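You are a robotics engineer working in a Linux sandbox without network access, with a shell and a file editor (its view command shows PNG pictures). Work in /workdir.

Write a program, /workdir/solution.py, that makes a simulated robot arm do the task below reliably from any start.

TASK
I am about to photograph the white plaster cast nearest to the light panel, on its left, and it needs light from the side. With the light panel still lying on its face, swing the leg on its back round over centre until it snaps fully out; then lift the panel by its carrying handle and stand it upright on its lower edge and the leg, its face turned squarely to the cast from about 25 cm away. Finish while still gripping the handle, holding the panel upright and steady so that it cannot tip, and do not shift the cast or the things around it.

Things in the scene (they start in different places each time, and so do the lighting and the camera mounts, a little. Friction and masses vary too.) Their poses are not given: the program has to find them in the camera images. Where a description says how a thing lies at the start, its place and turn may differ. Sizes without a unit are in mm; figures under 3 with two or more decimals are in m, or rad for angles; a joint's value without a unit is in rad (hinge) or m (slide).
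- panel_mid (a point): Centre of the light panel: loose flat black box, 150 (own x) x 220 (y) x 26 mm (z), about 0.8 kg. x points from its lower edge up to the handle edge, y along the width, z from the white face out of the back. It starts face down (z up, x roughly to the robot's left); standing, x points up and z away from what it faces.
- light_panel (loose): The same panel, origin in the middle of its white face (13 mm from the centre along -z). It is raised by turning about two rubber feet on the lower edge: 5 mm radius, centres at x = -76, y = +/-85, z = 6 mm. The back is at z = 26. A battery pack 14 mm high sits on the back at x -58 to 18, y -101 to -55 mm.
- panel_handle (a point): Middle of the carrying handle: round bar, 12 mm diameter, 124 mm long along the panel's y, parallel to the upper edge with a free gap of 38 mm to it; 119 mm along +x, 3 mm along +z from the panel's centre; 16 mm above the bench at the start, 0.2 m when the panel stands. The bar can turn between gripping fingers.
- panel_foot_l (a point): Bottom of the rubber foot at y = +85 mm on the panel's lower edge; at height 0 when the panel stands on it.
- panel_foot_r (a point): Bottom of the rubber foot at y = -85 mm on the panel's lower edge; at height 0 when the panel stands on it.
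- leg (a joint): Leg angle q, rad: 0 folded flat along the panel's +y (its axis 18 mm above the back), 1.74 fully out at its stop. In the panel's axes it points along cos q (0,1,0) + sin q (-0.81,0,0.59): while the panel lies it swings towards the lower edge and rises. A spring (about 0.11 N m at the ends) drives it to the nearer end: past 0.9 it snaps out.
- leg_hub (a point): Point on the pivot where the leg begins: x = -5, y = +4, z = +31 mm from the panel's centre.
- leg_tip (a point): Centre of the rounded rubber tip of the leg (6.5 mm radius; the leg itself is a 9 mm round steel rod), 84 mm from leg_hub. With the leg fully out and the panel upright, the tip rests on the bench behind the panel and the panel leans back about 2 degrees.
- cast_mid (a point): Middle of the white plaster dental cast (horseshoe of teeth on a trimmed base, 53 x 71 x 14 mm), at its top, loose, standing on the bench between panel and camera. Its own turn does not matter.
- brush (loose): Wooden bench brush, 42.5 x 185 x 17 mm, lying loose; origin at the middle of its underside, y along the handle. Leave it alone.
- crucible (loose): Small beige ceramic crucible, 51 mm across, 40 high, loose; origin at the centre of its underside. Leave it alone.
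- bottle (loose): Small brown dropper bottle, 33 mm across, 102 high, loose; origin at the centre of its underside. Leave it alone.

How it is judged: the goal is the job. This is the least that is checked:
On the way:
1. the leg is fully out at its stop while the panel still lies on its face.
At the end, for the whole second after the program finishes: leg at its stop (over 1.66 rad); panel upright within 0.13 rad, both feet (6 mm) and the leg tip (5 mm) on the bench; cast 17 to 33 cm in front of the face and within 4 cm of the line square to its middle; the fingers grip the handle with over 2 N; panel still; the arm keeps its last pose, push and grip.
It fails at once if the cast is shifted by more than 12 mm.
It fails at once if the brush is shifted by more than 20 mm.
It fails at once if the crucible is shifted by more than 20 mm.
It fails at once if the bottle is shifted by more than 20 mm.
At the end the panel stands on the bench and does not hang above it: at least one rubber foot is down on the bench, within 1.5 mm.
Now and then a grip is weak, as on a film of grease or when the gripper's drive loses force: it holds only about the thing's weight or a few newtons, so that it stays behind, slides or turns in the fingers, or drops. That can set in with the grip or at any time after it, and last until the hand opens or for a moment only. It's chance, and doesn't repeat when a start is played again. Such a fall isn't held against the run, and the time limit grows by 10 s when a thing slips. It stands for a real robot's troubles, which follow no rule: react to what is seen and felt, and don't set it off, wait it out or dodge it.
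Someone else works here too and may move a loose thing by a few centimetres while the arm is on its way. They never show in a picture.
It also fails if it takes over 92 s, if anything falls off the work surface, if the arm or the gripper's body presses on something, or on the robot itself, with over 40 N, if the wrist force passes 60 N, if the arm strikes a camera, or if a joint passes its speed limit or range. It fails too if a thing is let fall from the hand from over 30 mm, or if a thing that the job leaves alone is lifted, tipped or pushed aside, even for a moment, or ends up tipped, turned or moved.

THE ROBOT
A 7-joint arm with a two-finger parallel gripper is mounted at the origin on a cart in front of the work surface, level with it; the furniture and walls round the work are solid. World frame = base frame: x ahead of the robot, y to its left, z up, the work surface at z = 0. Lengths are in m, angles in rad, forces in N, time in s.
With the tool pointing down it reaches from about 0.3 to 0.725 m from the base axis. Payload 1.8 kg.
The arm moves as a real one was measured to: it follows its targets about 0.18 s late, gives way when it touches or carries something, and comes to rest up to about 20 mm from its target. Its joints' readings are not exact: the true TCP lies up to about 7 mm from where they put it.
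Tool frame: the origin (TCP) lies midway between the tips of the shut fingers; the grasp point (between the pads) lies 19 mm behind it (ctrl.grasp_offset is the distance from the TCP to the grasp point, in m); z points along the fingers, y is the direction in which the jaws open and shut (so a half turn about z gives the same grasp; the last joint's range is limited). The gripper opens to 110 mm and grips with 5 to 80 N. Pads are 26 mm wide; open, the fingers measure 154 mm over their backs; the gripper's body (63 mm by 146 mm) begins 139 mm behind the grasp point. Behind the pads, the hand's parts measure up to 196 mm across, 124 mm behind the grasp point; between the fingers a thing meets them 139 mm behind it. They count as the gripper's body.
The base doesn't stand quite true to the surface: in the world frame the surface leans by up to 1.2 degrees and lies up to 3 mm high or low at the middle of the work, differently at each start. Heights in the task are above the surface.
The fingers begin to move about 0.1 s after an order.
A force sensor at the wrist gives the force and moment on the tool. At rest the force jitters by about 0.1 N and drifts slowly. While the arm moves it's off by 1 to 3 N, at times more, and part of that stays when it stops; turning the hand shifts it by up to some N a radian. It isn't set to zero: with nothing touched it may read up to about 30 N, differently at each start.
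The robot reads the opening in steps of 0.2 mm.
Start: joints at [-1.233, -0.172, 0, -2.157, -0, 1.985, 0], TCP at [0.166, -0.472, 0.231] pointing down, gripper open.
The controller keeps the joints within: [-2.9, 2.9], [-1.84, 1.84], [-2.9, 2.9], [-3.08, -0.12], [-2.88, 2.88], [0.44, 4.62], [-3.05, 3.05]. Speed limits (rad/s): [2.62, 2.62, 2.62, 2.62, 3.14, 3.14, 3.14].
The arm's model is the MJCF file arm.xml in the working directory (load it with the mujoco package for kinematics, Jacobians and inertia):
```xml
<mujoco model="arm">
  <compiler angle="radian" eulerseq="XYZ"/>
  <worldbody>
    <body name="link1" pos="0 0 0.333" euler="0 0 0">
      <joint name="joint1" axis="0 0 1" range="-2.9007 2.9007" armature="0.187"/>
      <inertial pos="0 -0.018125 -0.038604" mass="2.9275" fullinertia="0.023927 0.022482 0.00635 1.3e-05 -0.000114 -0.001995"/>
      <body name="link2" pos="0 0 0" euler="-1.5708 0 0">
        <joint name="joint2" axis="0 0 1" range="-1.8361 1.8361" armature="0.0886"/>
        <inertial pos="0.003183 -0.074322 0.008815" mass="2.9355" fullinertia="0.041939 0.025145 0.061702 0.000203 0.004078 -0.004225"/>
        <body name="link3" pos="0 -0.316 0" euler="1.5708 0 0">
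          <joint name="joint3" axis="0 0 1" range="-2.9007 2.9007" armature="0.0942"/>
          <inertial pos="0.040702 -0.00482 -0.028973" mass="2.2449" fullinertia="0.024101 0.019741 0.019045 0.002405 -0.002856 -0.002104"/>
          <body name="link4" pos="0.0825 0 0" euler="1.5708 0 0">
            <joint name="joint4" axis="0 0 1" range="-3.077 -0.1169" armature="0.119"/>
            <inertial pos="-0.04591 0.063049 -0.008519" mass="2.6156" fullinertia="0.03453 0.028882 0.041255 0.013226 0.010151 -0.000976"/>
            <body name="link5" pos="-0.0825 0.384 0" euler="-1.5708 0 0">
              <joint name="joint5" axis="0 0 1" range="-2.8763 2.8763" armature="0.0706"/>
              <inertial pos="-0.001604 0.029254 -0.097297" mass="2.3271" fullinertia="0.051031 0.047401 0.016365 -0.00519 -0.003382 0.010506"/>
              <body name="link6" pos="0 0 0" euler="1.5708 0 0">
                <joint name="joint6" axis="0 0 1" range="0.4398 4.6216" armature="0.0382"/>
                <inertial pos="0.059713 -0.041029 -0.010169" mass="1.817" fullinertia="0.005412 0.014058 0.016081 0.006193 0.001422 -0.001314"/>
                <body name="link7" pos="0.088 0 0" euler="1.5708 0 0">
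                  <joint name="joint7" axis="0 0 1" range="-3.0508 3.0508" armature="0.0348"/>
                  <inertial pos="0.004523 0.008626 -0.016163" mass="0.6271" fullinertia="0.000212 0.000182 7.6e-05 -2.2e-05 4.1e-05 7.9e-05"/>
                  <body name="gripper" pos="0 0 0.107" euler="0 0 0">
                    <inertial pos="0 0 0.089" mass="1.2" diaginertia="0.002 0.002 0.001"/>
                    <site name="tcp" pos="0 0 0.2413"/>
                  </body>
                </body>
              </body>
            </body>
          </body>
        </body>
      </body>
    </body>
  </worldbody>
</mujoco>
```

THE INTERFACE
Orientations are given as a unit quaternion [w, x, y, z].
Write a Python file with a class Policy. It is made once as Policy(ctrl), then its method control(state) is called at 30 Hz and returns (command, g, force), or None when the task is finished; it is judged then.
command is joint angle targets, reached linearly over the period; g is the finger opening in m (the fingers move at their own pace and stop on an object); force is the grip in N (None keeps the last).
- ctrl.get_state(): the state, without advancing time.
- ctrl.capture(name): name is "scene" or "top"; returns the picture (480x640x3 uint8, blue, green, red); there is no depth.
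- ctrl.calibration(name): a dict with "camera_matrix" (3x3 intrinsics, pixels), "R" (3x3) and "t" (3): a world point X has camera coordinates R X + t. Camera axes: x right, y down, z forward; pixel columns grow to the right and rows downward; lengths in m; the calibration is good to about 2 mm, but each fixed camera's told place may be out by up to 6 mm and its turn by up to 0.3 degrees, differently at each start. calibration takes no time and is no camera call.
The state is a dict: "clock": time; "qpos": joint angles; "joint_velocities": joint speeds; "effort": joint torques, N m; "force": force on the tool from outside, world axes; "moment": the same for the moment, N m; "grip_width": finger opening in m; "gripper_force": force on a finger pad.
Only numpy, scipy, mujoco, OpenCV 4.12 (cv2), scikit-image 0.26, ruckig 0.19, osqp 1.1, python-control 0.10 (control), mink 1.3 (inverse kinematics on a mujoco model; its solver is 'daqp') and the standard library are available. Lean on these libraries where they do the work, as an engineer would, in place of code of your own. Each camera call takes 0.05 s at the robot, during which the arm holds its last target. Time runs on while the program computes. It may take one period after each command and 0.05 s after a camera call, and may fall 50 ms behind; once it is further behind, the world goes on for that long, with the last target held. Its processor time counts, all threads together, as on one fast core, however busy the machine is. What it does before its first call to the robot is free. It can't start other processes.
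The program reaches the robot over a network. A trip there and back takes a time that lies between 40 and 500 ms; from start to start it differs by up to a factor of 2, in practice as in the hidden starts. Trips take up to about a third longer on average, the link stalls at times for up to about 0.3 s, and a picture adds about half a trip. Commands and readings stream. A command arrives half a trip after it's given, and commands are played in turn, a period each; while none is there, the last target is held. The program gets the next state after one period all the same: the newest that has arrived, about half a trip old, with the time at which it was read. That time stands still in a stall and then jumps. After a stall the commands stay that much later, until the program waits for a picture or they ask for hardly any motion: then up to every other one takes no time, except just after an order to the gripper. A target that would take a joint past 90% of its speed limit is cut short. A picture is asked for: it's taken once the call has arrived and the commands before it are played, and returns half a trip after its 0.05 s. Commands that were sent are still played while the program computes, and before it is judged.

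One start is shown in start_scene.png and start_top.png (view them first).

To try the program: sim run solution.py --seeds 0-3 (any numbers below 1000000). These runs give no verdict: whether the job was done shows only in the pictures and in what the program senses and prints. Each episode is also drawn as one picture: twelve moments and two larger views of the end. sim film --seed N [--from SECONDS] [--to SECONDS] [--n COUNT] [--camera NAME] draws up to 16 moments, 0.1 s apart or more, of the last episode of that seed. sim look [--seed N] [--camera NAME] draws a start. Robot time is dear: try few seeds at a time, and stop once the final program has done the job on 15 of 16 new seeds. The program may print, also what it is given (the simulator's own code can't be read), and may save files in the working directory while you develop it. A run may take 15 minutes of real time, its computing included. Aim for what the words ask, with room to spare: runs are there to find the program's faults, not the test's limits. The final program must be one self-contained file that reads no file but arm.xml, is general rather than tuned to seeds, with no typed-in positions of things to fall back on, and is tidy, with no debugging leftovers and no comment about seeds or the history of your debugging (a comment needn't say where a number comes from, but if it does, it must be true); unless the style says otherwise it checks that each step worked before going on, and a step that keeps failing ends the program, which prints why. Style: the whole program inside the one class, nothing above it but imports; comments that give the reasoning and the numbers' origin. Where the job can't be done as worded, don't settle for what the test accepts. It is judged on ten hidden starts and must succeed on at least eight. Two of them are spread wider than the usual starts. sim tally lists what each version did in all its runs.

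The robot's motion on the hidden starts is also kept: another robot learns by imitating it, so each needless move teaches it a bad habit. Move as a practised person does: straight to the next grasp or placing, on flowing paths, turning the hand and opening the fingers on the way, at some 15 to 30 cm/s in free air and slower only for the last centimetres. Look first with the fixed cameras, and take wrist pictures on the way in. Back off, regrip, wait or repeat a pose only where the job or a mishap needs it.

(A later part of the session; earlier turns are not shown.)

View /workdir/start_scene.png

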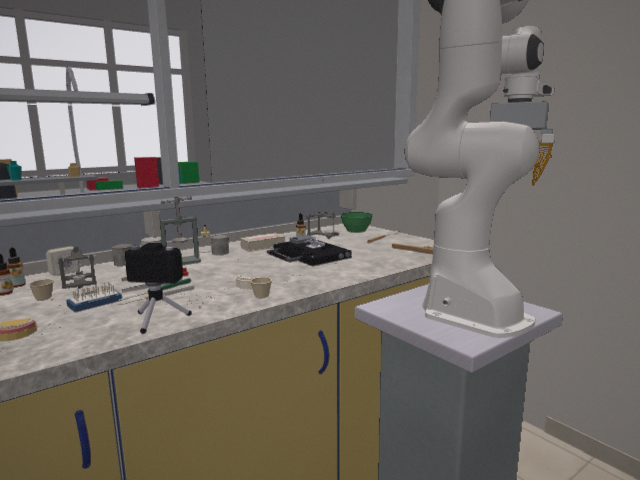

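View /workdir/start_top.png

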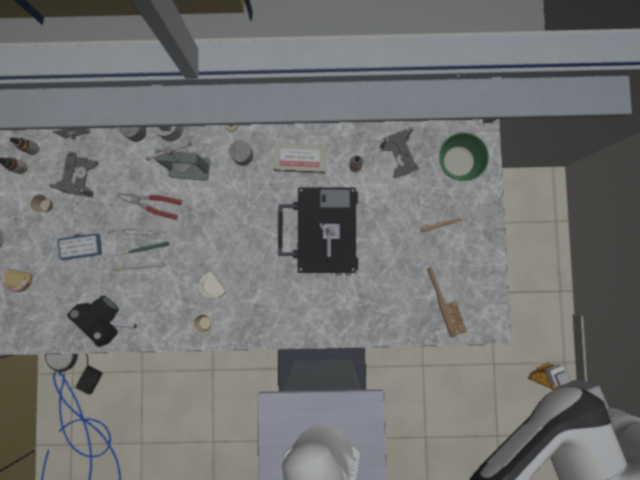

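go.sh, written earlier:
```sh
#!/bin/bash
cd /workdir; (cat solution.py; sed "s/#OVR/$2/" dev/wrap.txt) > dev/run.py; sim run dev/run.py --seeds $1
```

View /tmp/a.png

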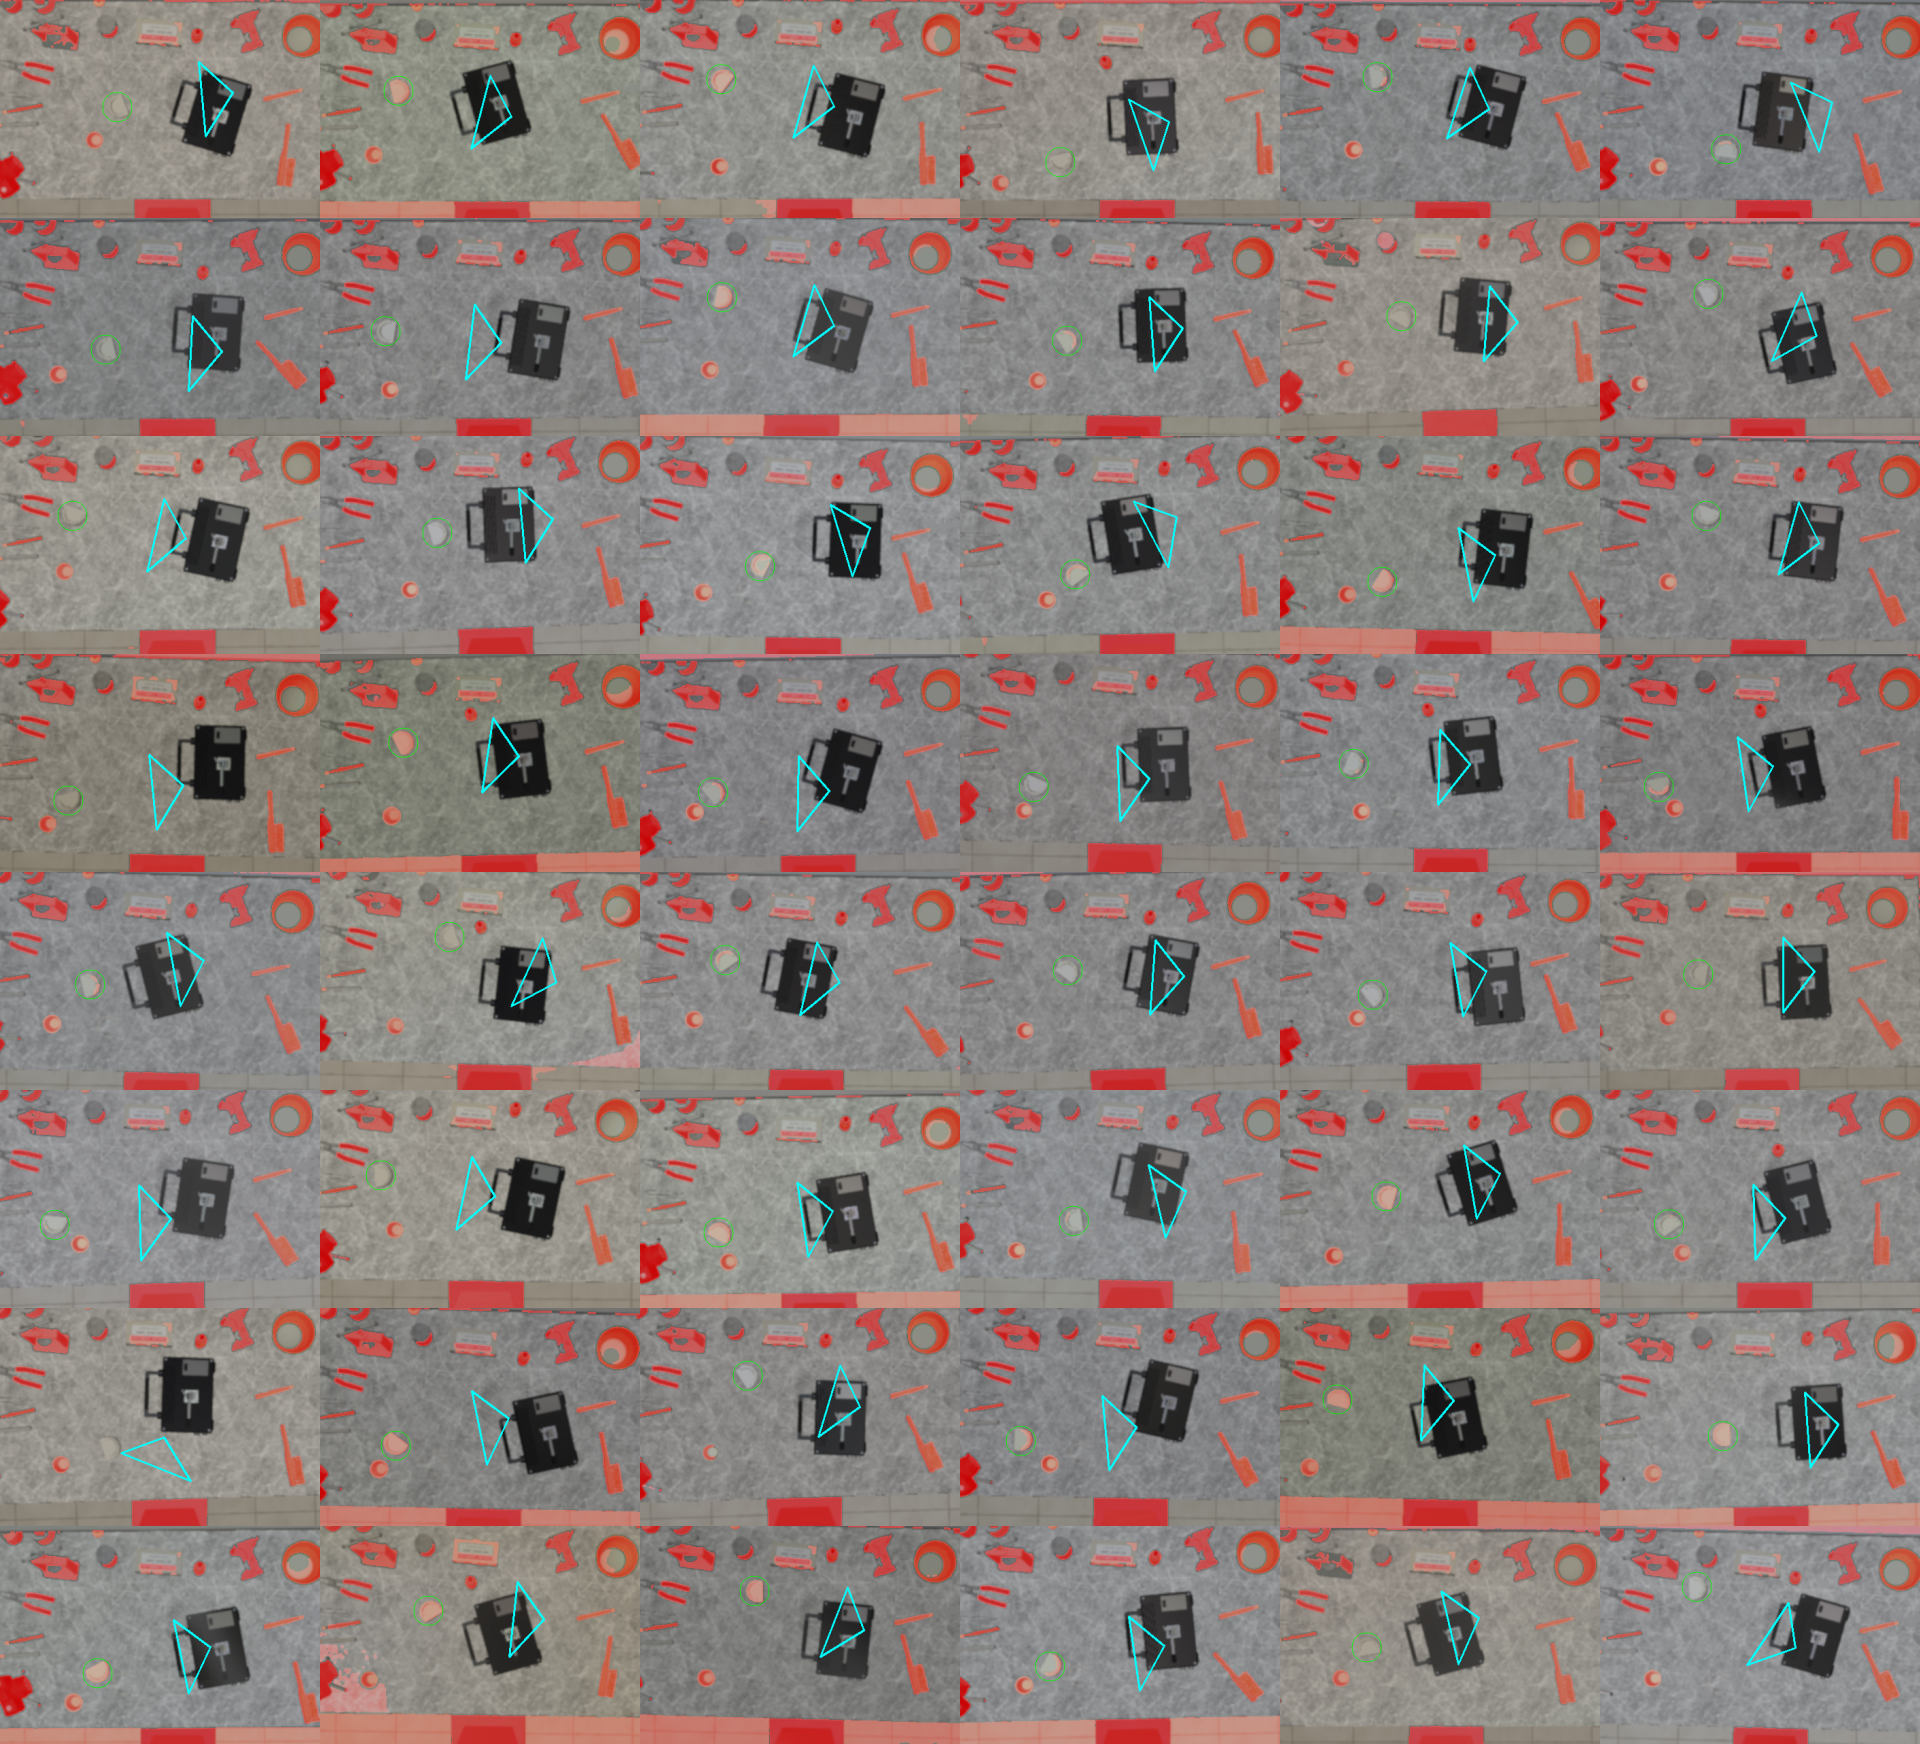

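```bash
cd /workdir; python3 - <<'E'
s=open('solution.py').read()
a=s.index("        marble = ((np.abs(light)"); b=s.index("        self.find_cast(light")
s=s[:a]+"        light, warm = self.level(light, warm, hidden)\n"+s[b:]
s=s.replace('''    def look_again(self):''','''    def level(self, light, warm, hidden):
        """Take the lamps' smooth variation across the bench out of the brightness and the warmth."""
        x, y = (np.broadcast_to(axis, self.MAP_SHAPE)[2::5, 2::5] for axis in (self.map_x, self.map_y))
        terms = np.stack([np.ones_like(x), x, y, x * x, x * y, y * y], axis=-1)
        values = np.stack([light[2::5, 2::5], warm[2::5, 2::5]], axis=-1)
        trend = np.zeros_like(values)
        for limits in ((0.3, 0.1), (0.25, 0.05), (0.2, 0.03)):
            marble = (np.abs(values - trend) < limits).all(axis=-1) & ~hidden[2::5, 2::5] & (x > self.NEAREST)
            trend = terms @ np.linalg.lstsq(terms[marble], values[marble], rcond=None)[0]
        trend = cv2.resize(trend.astype(np.float32), self.MAP_SHAPE[::-1])
        return light - trend[..., 0], warm - trend[..., 1]

    def look_again(self):''')
s=s.replace("    CELL = 0.002\n","    CELL = 0.002\n    NEAREST, FARTHEST = 0.3, 0.69   # working range; the bench begins some 4 cm before it\n")
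s=s.replace('''                there = clearance(self.place(pose, whole, self.STANDING))
                if there < 0.012 or not 0.34 < np.hypot(*centre[:2]) < 0.68:''','''                footprint = self.place(pose, whole, self.STANDING)
                there = clearance(footprint)
                if there < 0.012 or footprint[:, 0].min() < self.NEAREST or np.hypot(*centre[:2]) > self.FARTHEST:''')
s=s.replace('''        veins[hidden | (light < -0.1)] = 1
        score = patch + 0.15 * np.clip(0.6 - cv2.erode(veins, np.ones((13, 13))), 0, 0.4)
''','''        veins[hidden | (light < -0.05)] = 1
        plain = np.clip((0.5 - veins) / 0.3, 0, 1)
        score = patch + 0.1 * cv2.dilate(plain, np.ones((13, 13))) - 0.3 * cv2.filter2D(plain, -1, ring / ring.sum())
''')
s=s.replace('''        allowed = (np.hypot(self.map_x - centre[0], self.map_y - centre[1]) < reach) & (self.map_y > pose[1])
''','''        allowed = ((np.hypot(self.map_x - centre[0], self.map_y - centre[1]) < reach)
                   & (self.map_x > self.NEAREST) & (self.map_y > pose[1]))
''').replace("score[row, column] > 0.08","score[row, column] > 0.1")
open('solution.py','w').write(s)
E
python3 dev/tv.py | cut -d']' -f2-
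```

```bash
cd /workdir; dev/go.sh 0-2; python3 dev/pl.py 5d95a0
```

View /tmp/a.png

```text
 [0.534 0.164] [0.201 0.106 0.102 0.   ] False 0.24 0.05
 [0.586 0.278] [0.266 0.106 0.166 0.   ] False 0.24 0.04
 [0.616 0.272] [0.287 0.099 0.187 0.   ] False 0.24 0.05
 [0.372 0.214] [0.204 0.106 0.106 0.   ] False 0.23 0.04
 [0.624 0.222] [0.288 0.109 0.188 0.   ] False 0.29 0.04
 [0.41  0.138] [0.294 0.099 0.194 0.   ] False 0.26 0.04
 [0.464 0.198] [0.308 0.125 0.21  0.   ] False 0.25 0.03
 [0.516 0.316] [0.232 0.127 0.132 0.   ] False 0.24 0.04
 [0.618 0.268] [0.34 0.1  0.24 0.  ] False 0.23 0.04
 [0.49  0.194] [0.314 0.078 0.214 0.   ] False 0.23 0.04
 [0.56  0.152] [0.205 0.099 0.105 0.   ] False 0.24 0.05
 [0.628 0.19 ] [0.245 0.107 0.145 0.   ] False 0.24 0.04
 [0.616 0.296] [0.18 0.05 0.08 0.  ] False 0.24 0.04
 [0.564 0.164] [0.248 0.068 0.148 0.   ] False 0.24 0.05
 [0.468 0.156] [0.333 0.117 0.233 0.   ] False 0.23 0.04
 [0.444 0.17 ] [0.33  0.114 0.23  0.   ] False 0.24 0.03
 [0.42  0.208] [0.297 0.067 0.198 0.   ] False 0.25 0.04
 [0.616 0.196] [0.27  0.112 0.17  0.   ] False 0.23 0.04
 [0.418 0.308] [0.21  0.079 0.11  0.   ] False 0.23 0.04
 [0.59  0.264] [0.289 0.082 0.189 0.   ] False 0.23 0.03
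 [0.444 0.296] [0.3   0.098 0.202 0.   ] False 0.24 0.04
 [0.46  0.292] [0.24  0.094 0.14  0.   ] False 0.28 0.05
 [0.526 0.292] [0.265 0.095 0.165 0.   ] False 0.21 0.04
 [0.462 0.336] [0.307 0.082 0.209 0.   ] False 0.23 0.04
 [0.518 0.244] [0.322 0.116 0.222 0.   ] False 0.21 0.04
 [0.658 0.128] [0.247 0.057 0.147 0.   ] False 0.21 0.05
 [0.592 0.258] [0.32  0.067 0.22  0.   ] False 0.22 0.05
 [0.562 0.194] [0.256 0.114 0.156 0.   ] False 0.21 0.04
 [0.49  0.236] [0.261 0.093 0.161 0.   ] False 0.21 0.04
 [0.55 0.22] [0.203 0.097 0.104 0.   ] False 0.2 0.04
 [0.454 0.348] [0.29  0.119 0.19  0.   ] False 0.2 0.04
 [0.6  0.33] [0.208 0.085 0.108 0.   ] False 0.21 0.05
 [0.43  0.278] [0.287 0.088 0.187 0.   ] False 0.21 0.04
 [0.466 0.174] [0.289 0.119 0.19  0.   ] False 0.22 0.04
 [0.534 0.198] [0.314 0.098 0.216 0.   ] False 0.22 0.04
 [0.456 0.308] [0.324 0.068 0.224 0.   ] False 0.22 0.05
 [0.44  0.188] [0.197 0.073 0.098 0.   ] False 0.21 0.05
 [0.446 0.286] [0.294 0.09  0.194 0.   ] False 0.2 0.04
 [0.652 0.192] [0.241 0.104 0.141 0.   ] False 0.22 0.06
 [0.46 0.33] [0.317 0.099 0.217 0.   ] False 0.23 0.05
 [0.582 0.34 ] [0.284 0.072 0.186 0.   ] False 0.21 0.04
 [0.474 0.148] [0.319 0.115 0.219 0.   ] False 0.2 0.03
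 [0.416 0.222] [0.321 0.092 0.221 0.   ] False 0.22 0.04
 [0.602 0.19 ] [0.246 0.076 0.146 0.   ] False 0.22 0.05
 [0.658 0.172] [0.302 0.085 0.202 0.   ] False 0.25 0.04
 [0.436 0.244] [0.33 0.09 0.23 0.  ] False 0.24 0.05
 [0.494 0.254] [0.199 0.109 0.099 0.   ] False 0.25 0.03
 [0.67  0.224] [0.263 0.143 0.163 0.   ] False 0.25 0.04
```

```text
seed 0: ran (17.71 s, 0.19 s of it while the program computed)
  peaks (forces smoothed over 0.04 s; joint_speed as a share of its limit): {'wrist_N': 13.3, 'joint_speed': 0.25}
  printed:
    The cast is 25.2 cm in front of the face, 0.2 cm off its axis.
    Done: the panel stands on its feet and leg, facing the cast, and the handle is held.
    log 5d95a0
seed 1: ran (31.76 s, 0.82 s of it while the program computed)
  peaks (forces smoothed over 0.04 s; joint_speed as a share of its limit): {'wrist_N': 11.57, 'joint_speed': 0.24}
  printed:
    The leg is not out; sweeping it again.
    The leg is not out; sweeping it again.
    The leg is not out; sweeping it again.
    The leg is not out; sweeping it again.
    Stopped: the leg is not out after 4 tries.
    log cfcd6f
seed 2: ran (18.77 s, 0.24 s of it while the program computed)
  peaks (forces smoothed over 0.04 s; joint_speed as a share of its limit): {'wrist_N': 13.01, 'joint_speed': 0.26}; upsets: ['light_panel was moved 19 mm at 2.1 s']
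  printed:
    The cast is 25.7 cm in front of the face, 0.1 cm off its axis.
    Done: the panel stands on its feet and leg, facing the cast, and the handle is held.
    log fe2252
seed 0 drawn, picture: /workdir/pics/film_13_0.png
seed 1 drawn, picture: /workdir/pics/film_13_1.png
seed 2 drawn, picture: /workdir/pics/film_13_2.png
3 run
delay 0.275 [0.18, 2.99, 7.29, 16.35]
```

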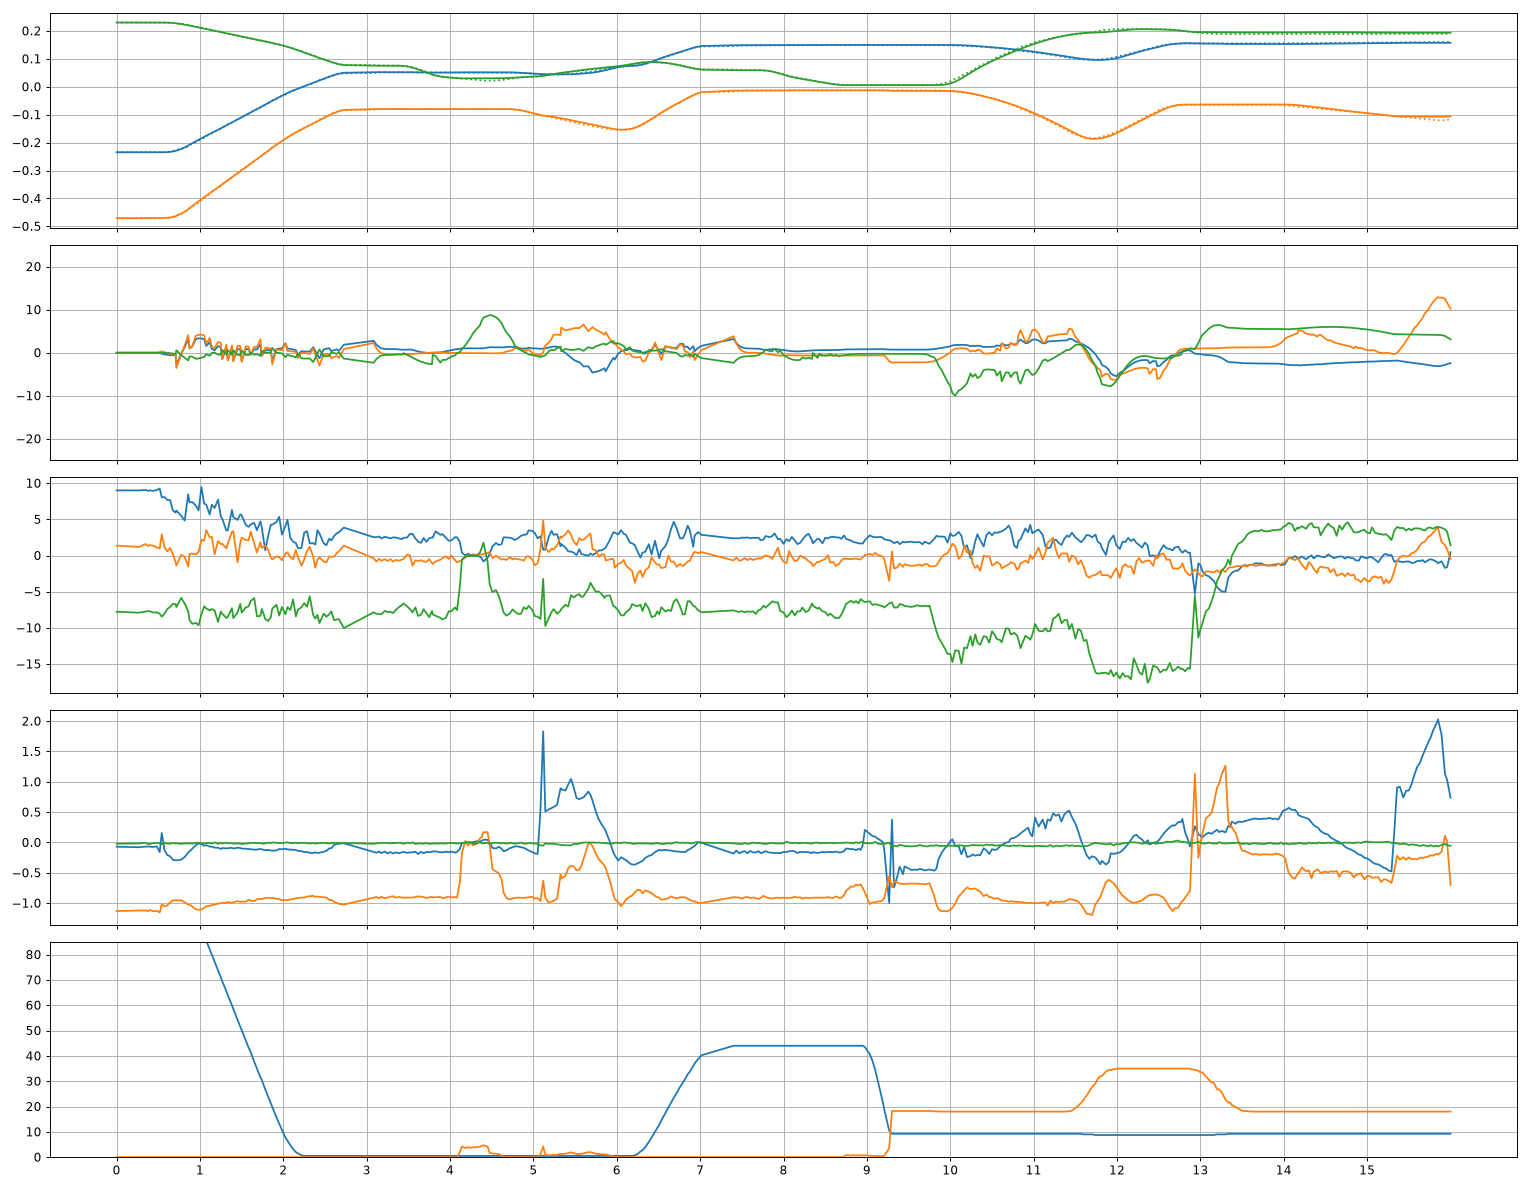

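```bash
cd /workdir; sed -i "s/g('force')\[110\]/g('force')[80]/;s/g('moment')\[110\]/g('moment')[80]/" dev/pl.py; python3 dev/pl.py cfcd6f
```

View /tmp/b.png

View /workdir/pics/film_13_0.png

```text
delay 0.23333333333333334 [0.15, 3.33, 7.61, 8.92, 13.28, 14.57, 18.96, 20.24, 24.62, 25.93]
```

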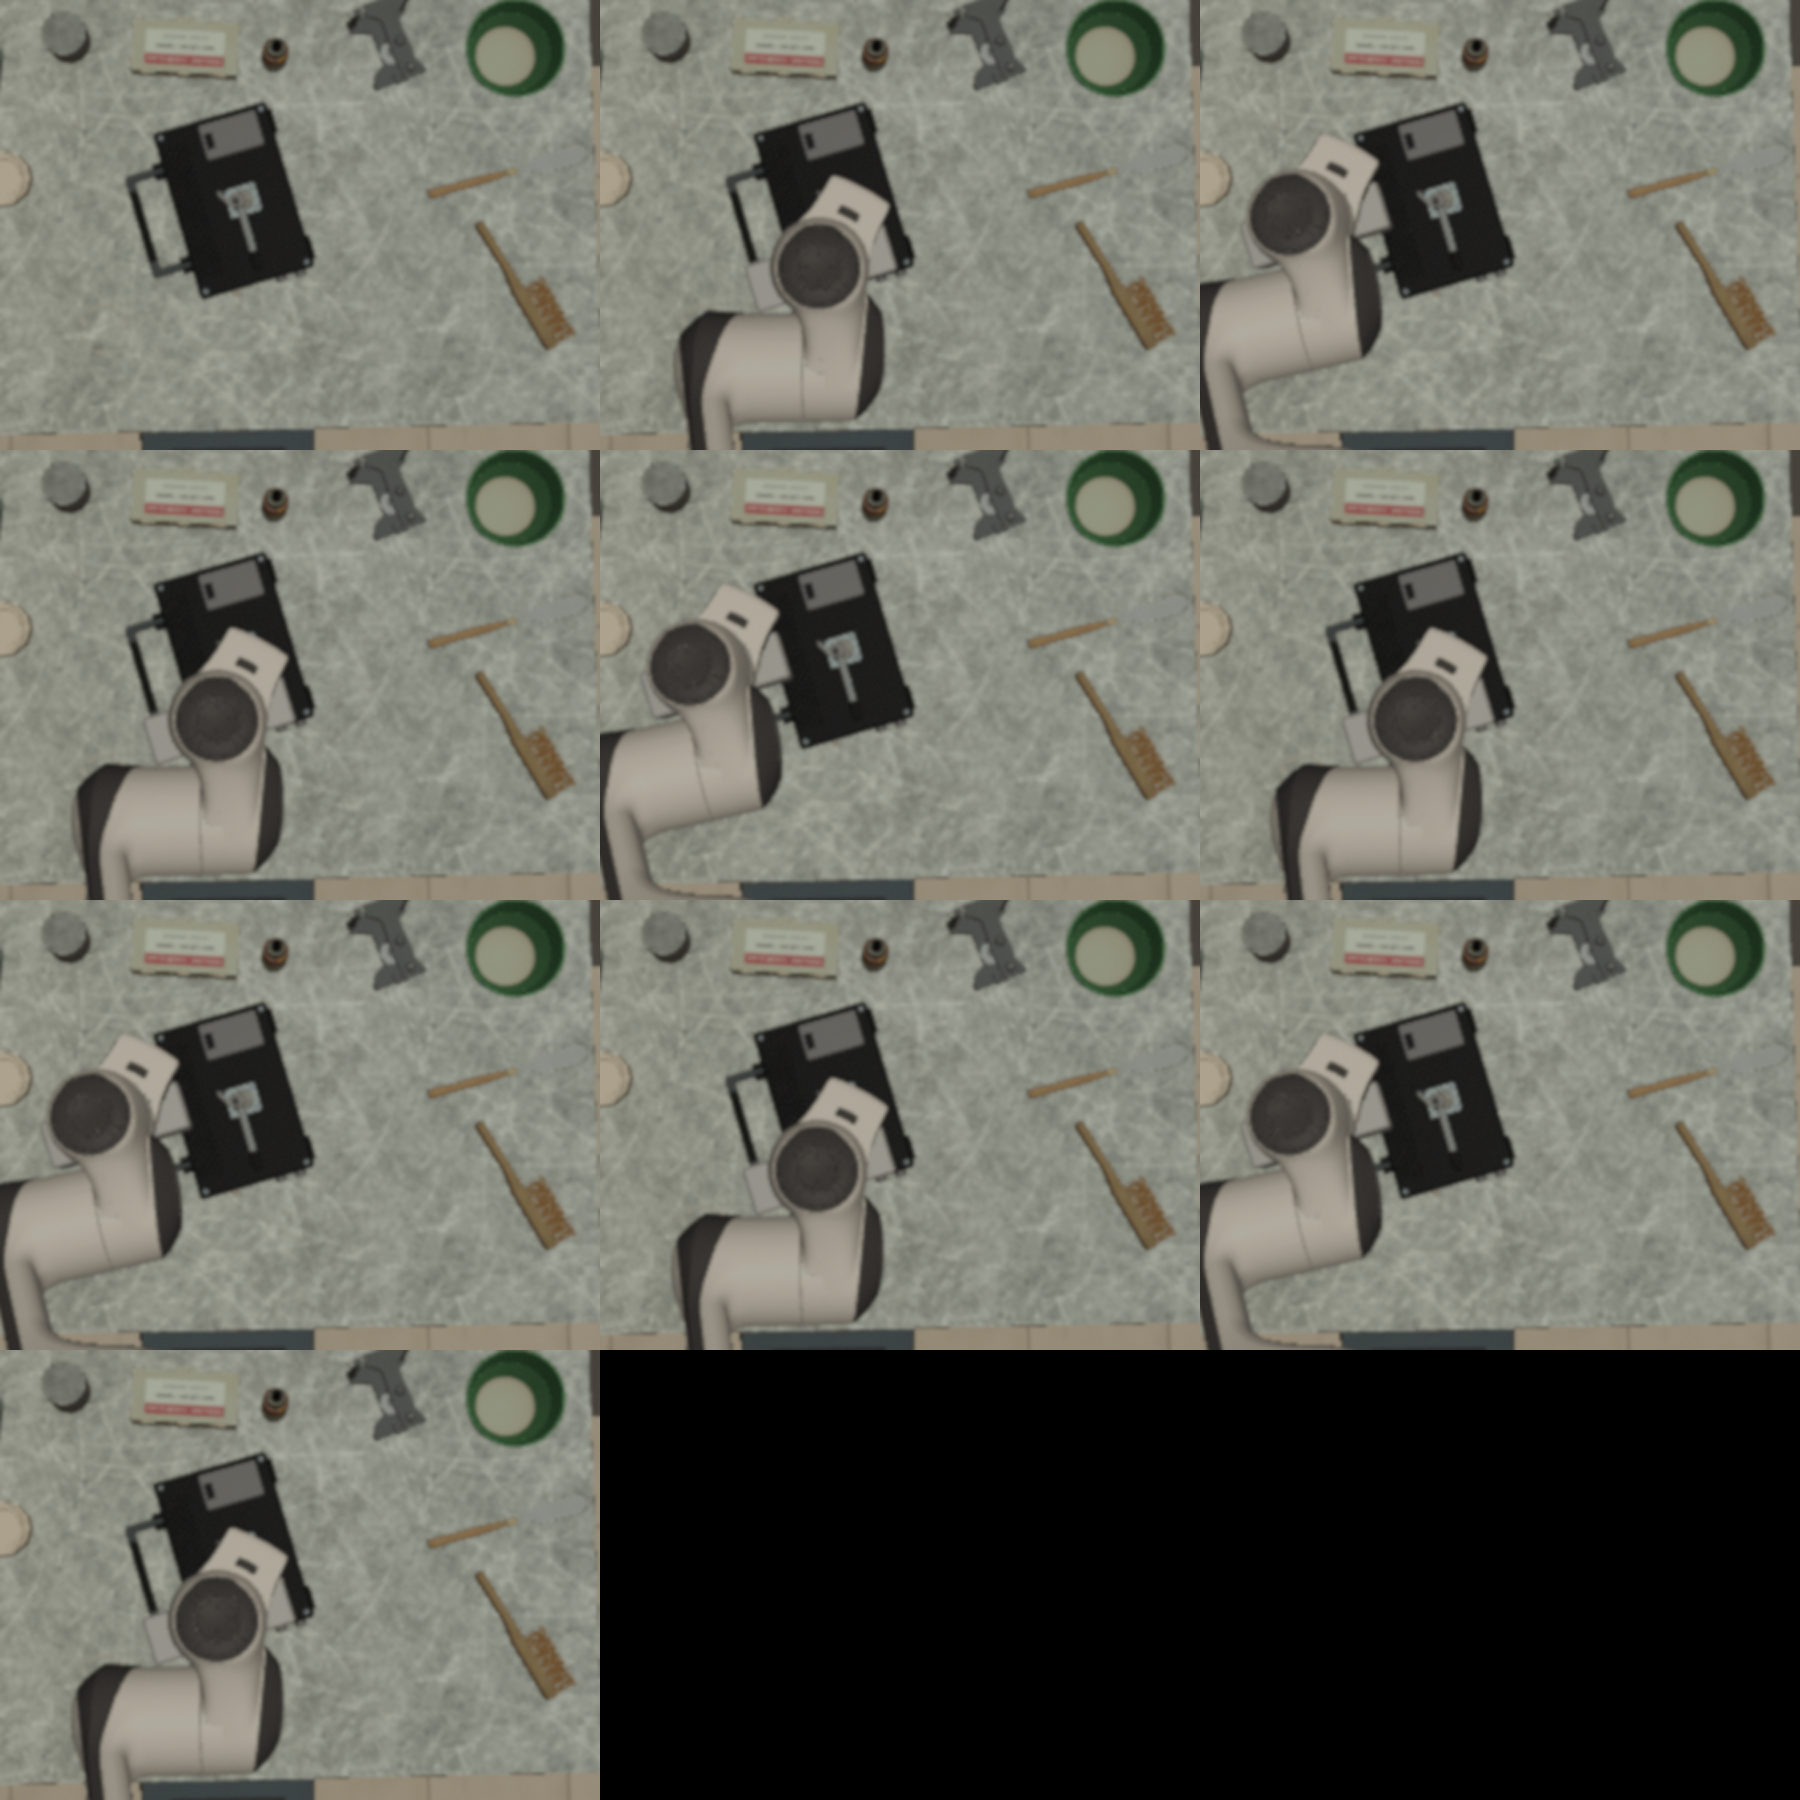

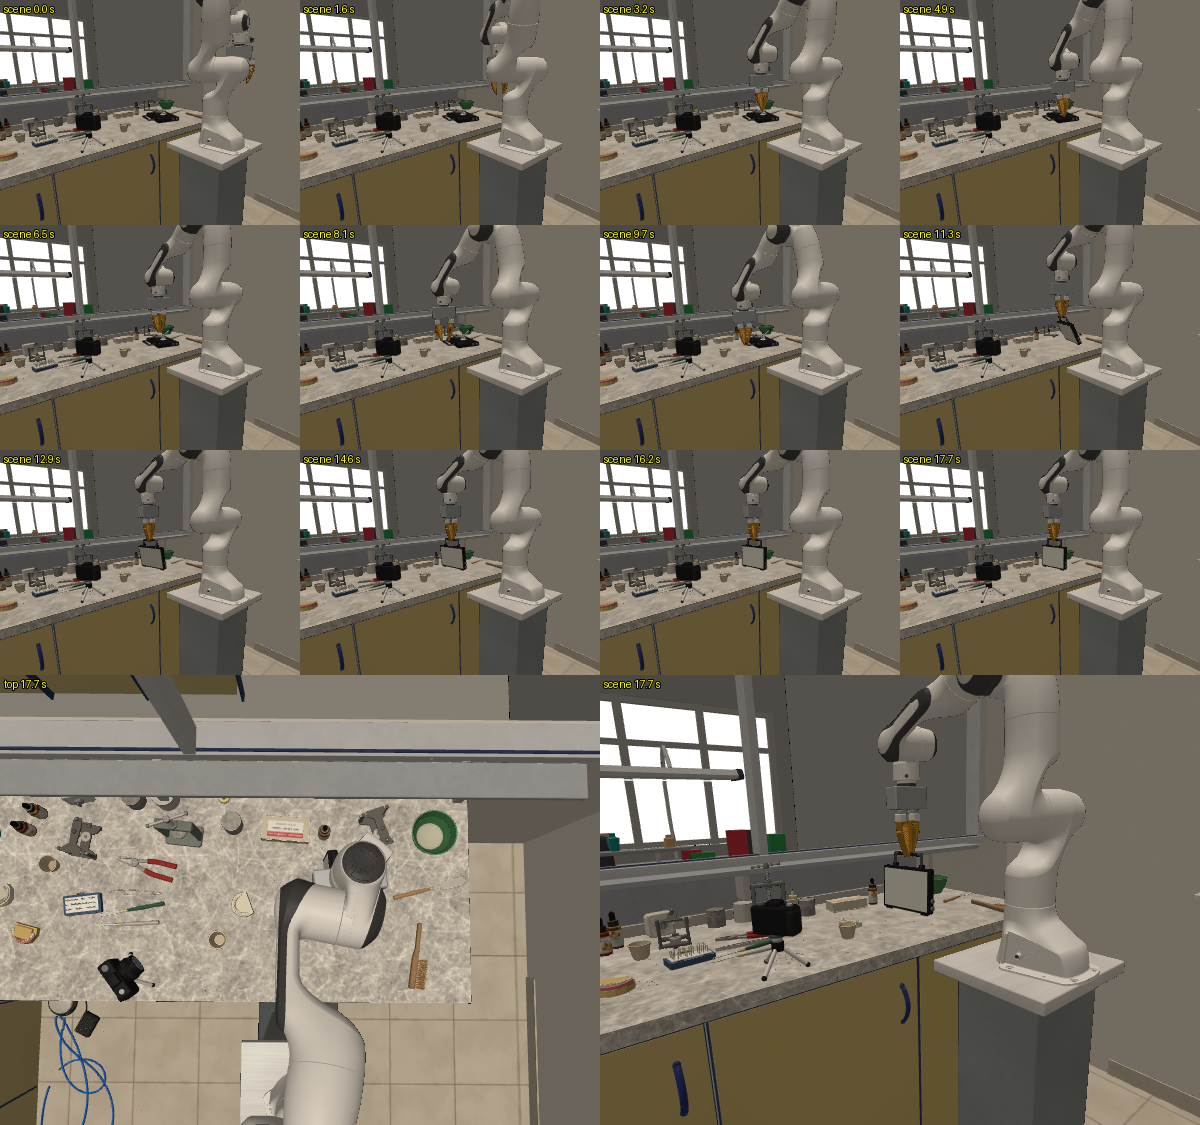

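```bash
cd /workdir; cat > dev/sw.py <<'E'
import sys; sys.path[:0]=['.','dev']
from tv import *
import matplotlib; matplotlib.use('Agg'); import matplotlib.pyplot as P
ks=sys.argv[1:]; f,a=P.subplots(len(ks),3,figsize=(20,3.5*len(ks)),squeeze=False)
for k,ax in zip(ks,a):
    d=pickle.load(open(f'dev/data/r_{k}.pkl','rb')); c=C(d['cal']); p=Policy(c); T=[x for x in d['pics'] if x[0]=='top']; ps=[]
    for x in T[:3]: c.im=x[1]; p.q=x[3]; ps.append(p.look())
    p.bench=T[2][4]; print(k,ps[1],(ps[2]-ps[1])*1e3,p.bench)
    L=[l for l in d['log'] if T[1][2]['clock']<l[0]['clock']<T[2][2]['clock']]; R=p.panel_axes(ps[1][2])
    t=[l[0]['clock'] for l in L]; X=np.array([(p.kinematics(l[0]['qpos'])[0]-p.place(ps[1],p.HUB))@R for l in L])*1e3
    F=np.array([l[0]['force'] for l in L])@R; M=np.array([l[0]['moment'] for l in L])@R
    ax[0].plot(t,X);ax[1].plot(t,F-F[3]);ax[2].plot(t,M-M[3])
    for x in ax:x.grid()
P.tight_layout();P.savefig('/tmp/a.png',dpi=85)
E
python3 dev/sw.py 5d95a0 cfcd6f fe2252 aaf4b6; sim film --seed 1 --camera side
```

View /tmp/a.png

```text
5d95a0 [ 0.513 -0.128  1.277] [ 1.14   1.087 -0.469] 0.00417032682773141
cfcd6f [ 0.545 -0.011  1.839] [1.001 1.652 1.496] 0.0032025959955554427
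fe2252 [ 0.525 -0.121  1.322] [1.059 0.882 1.36 ] 0.0003457034507868516
aaf4b6 [ 0.492 -0.029  1.622] [ 0.206  0.771 -4.95 ] -0.0031230644163063627
refused: cameras: scene, top
```

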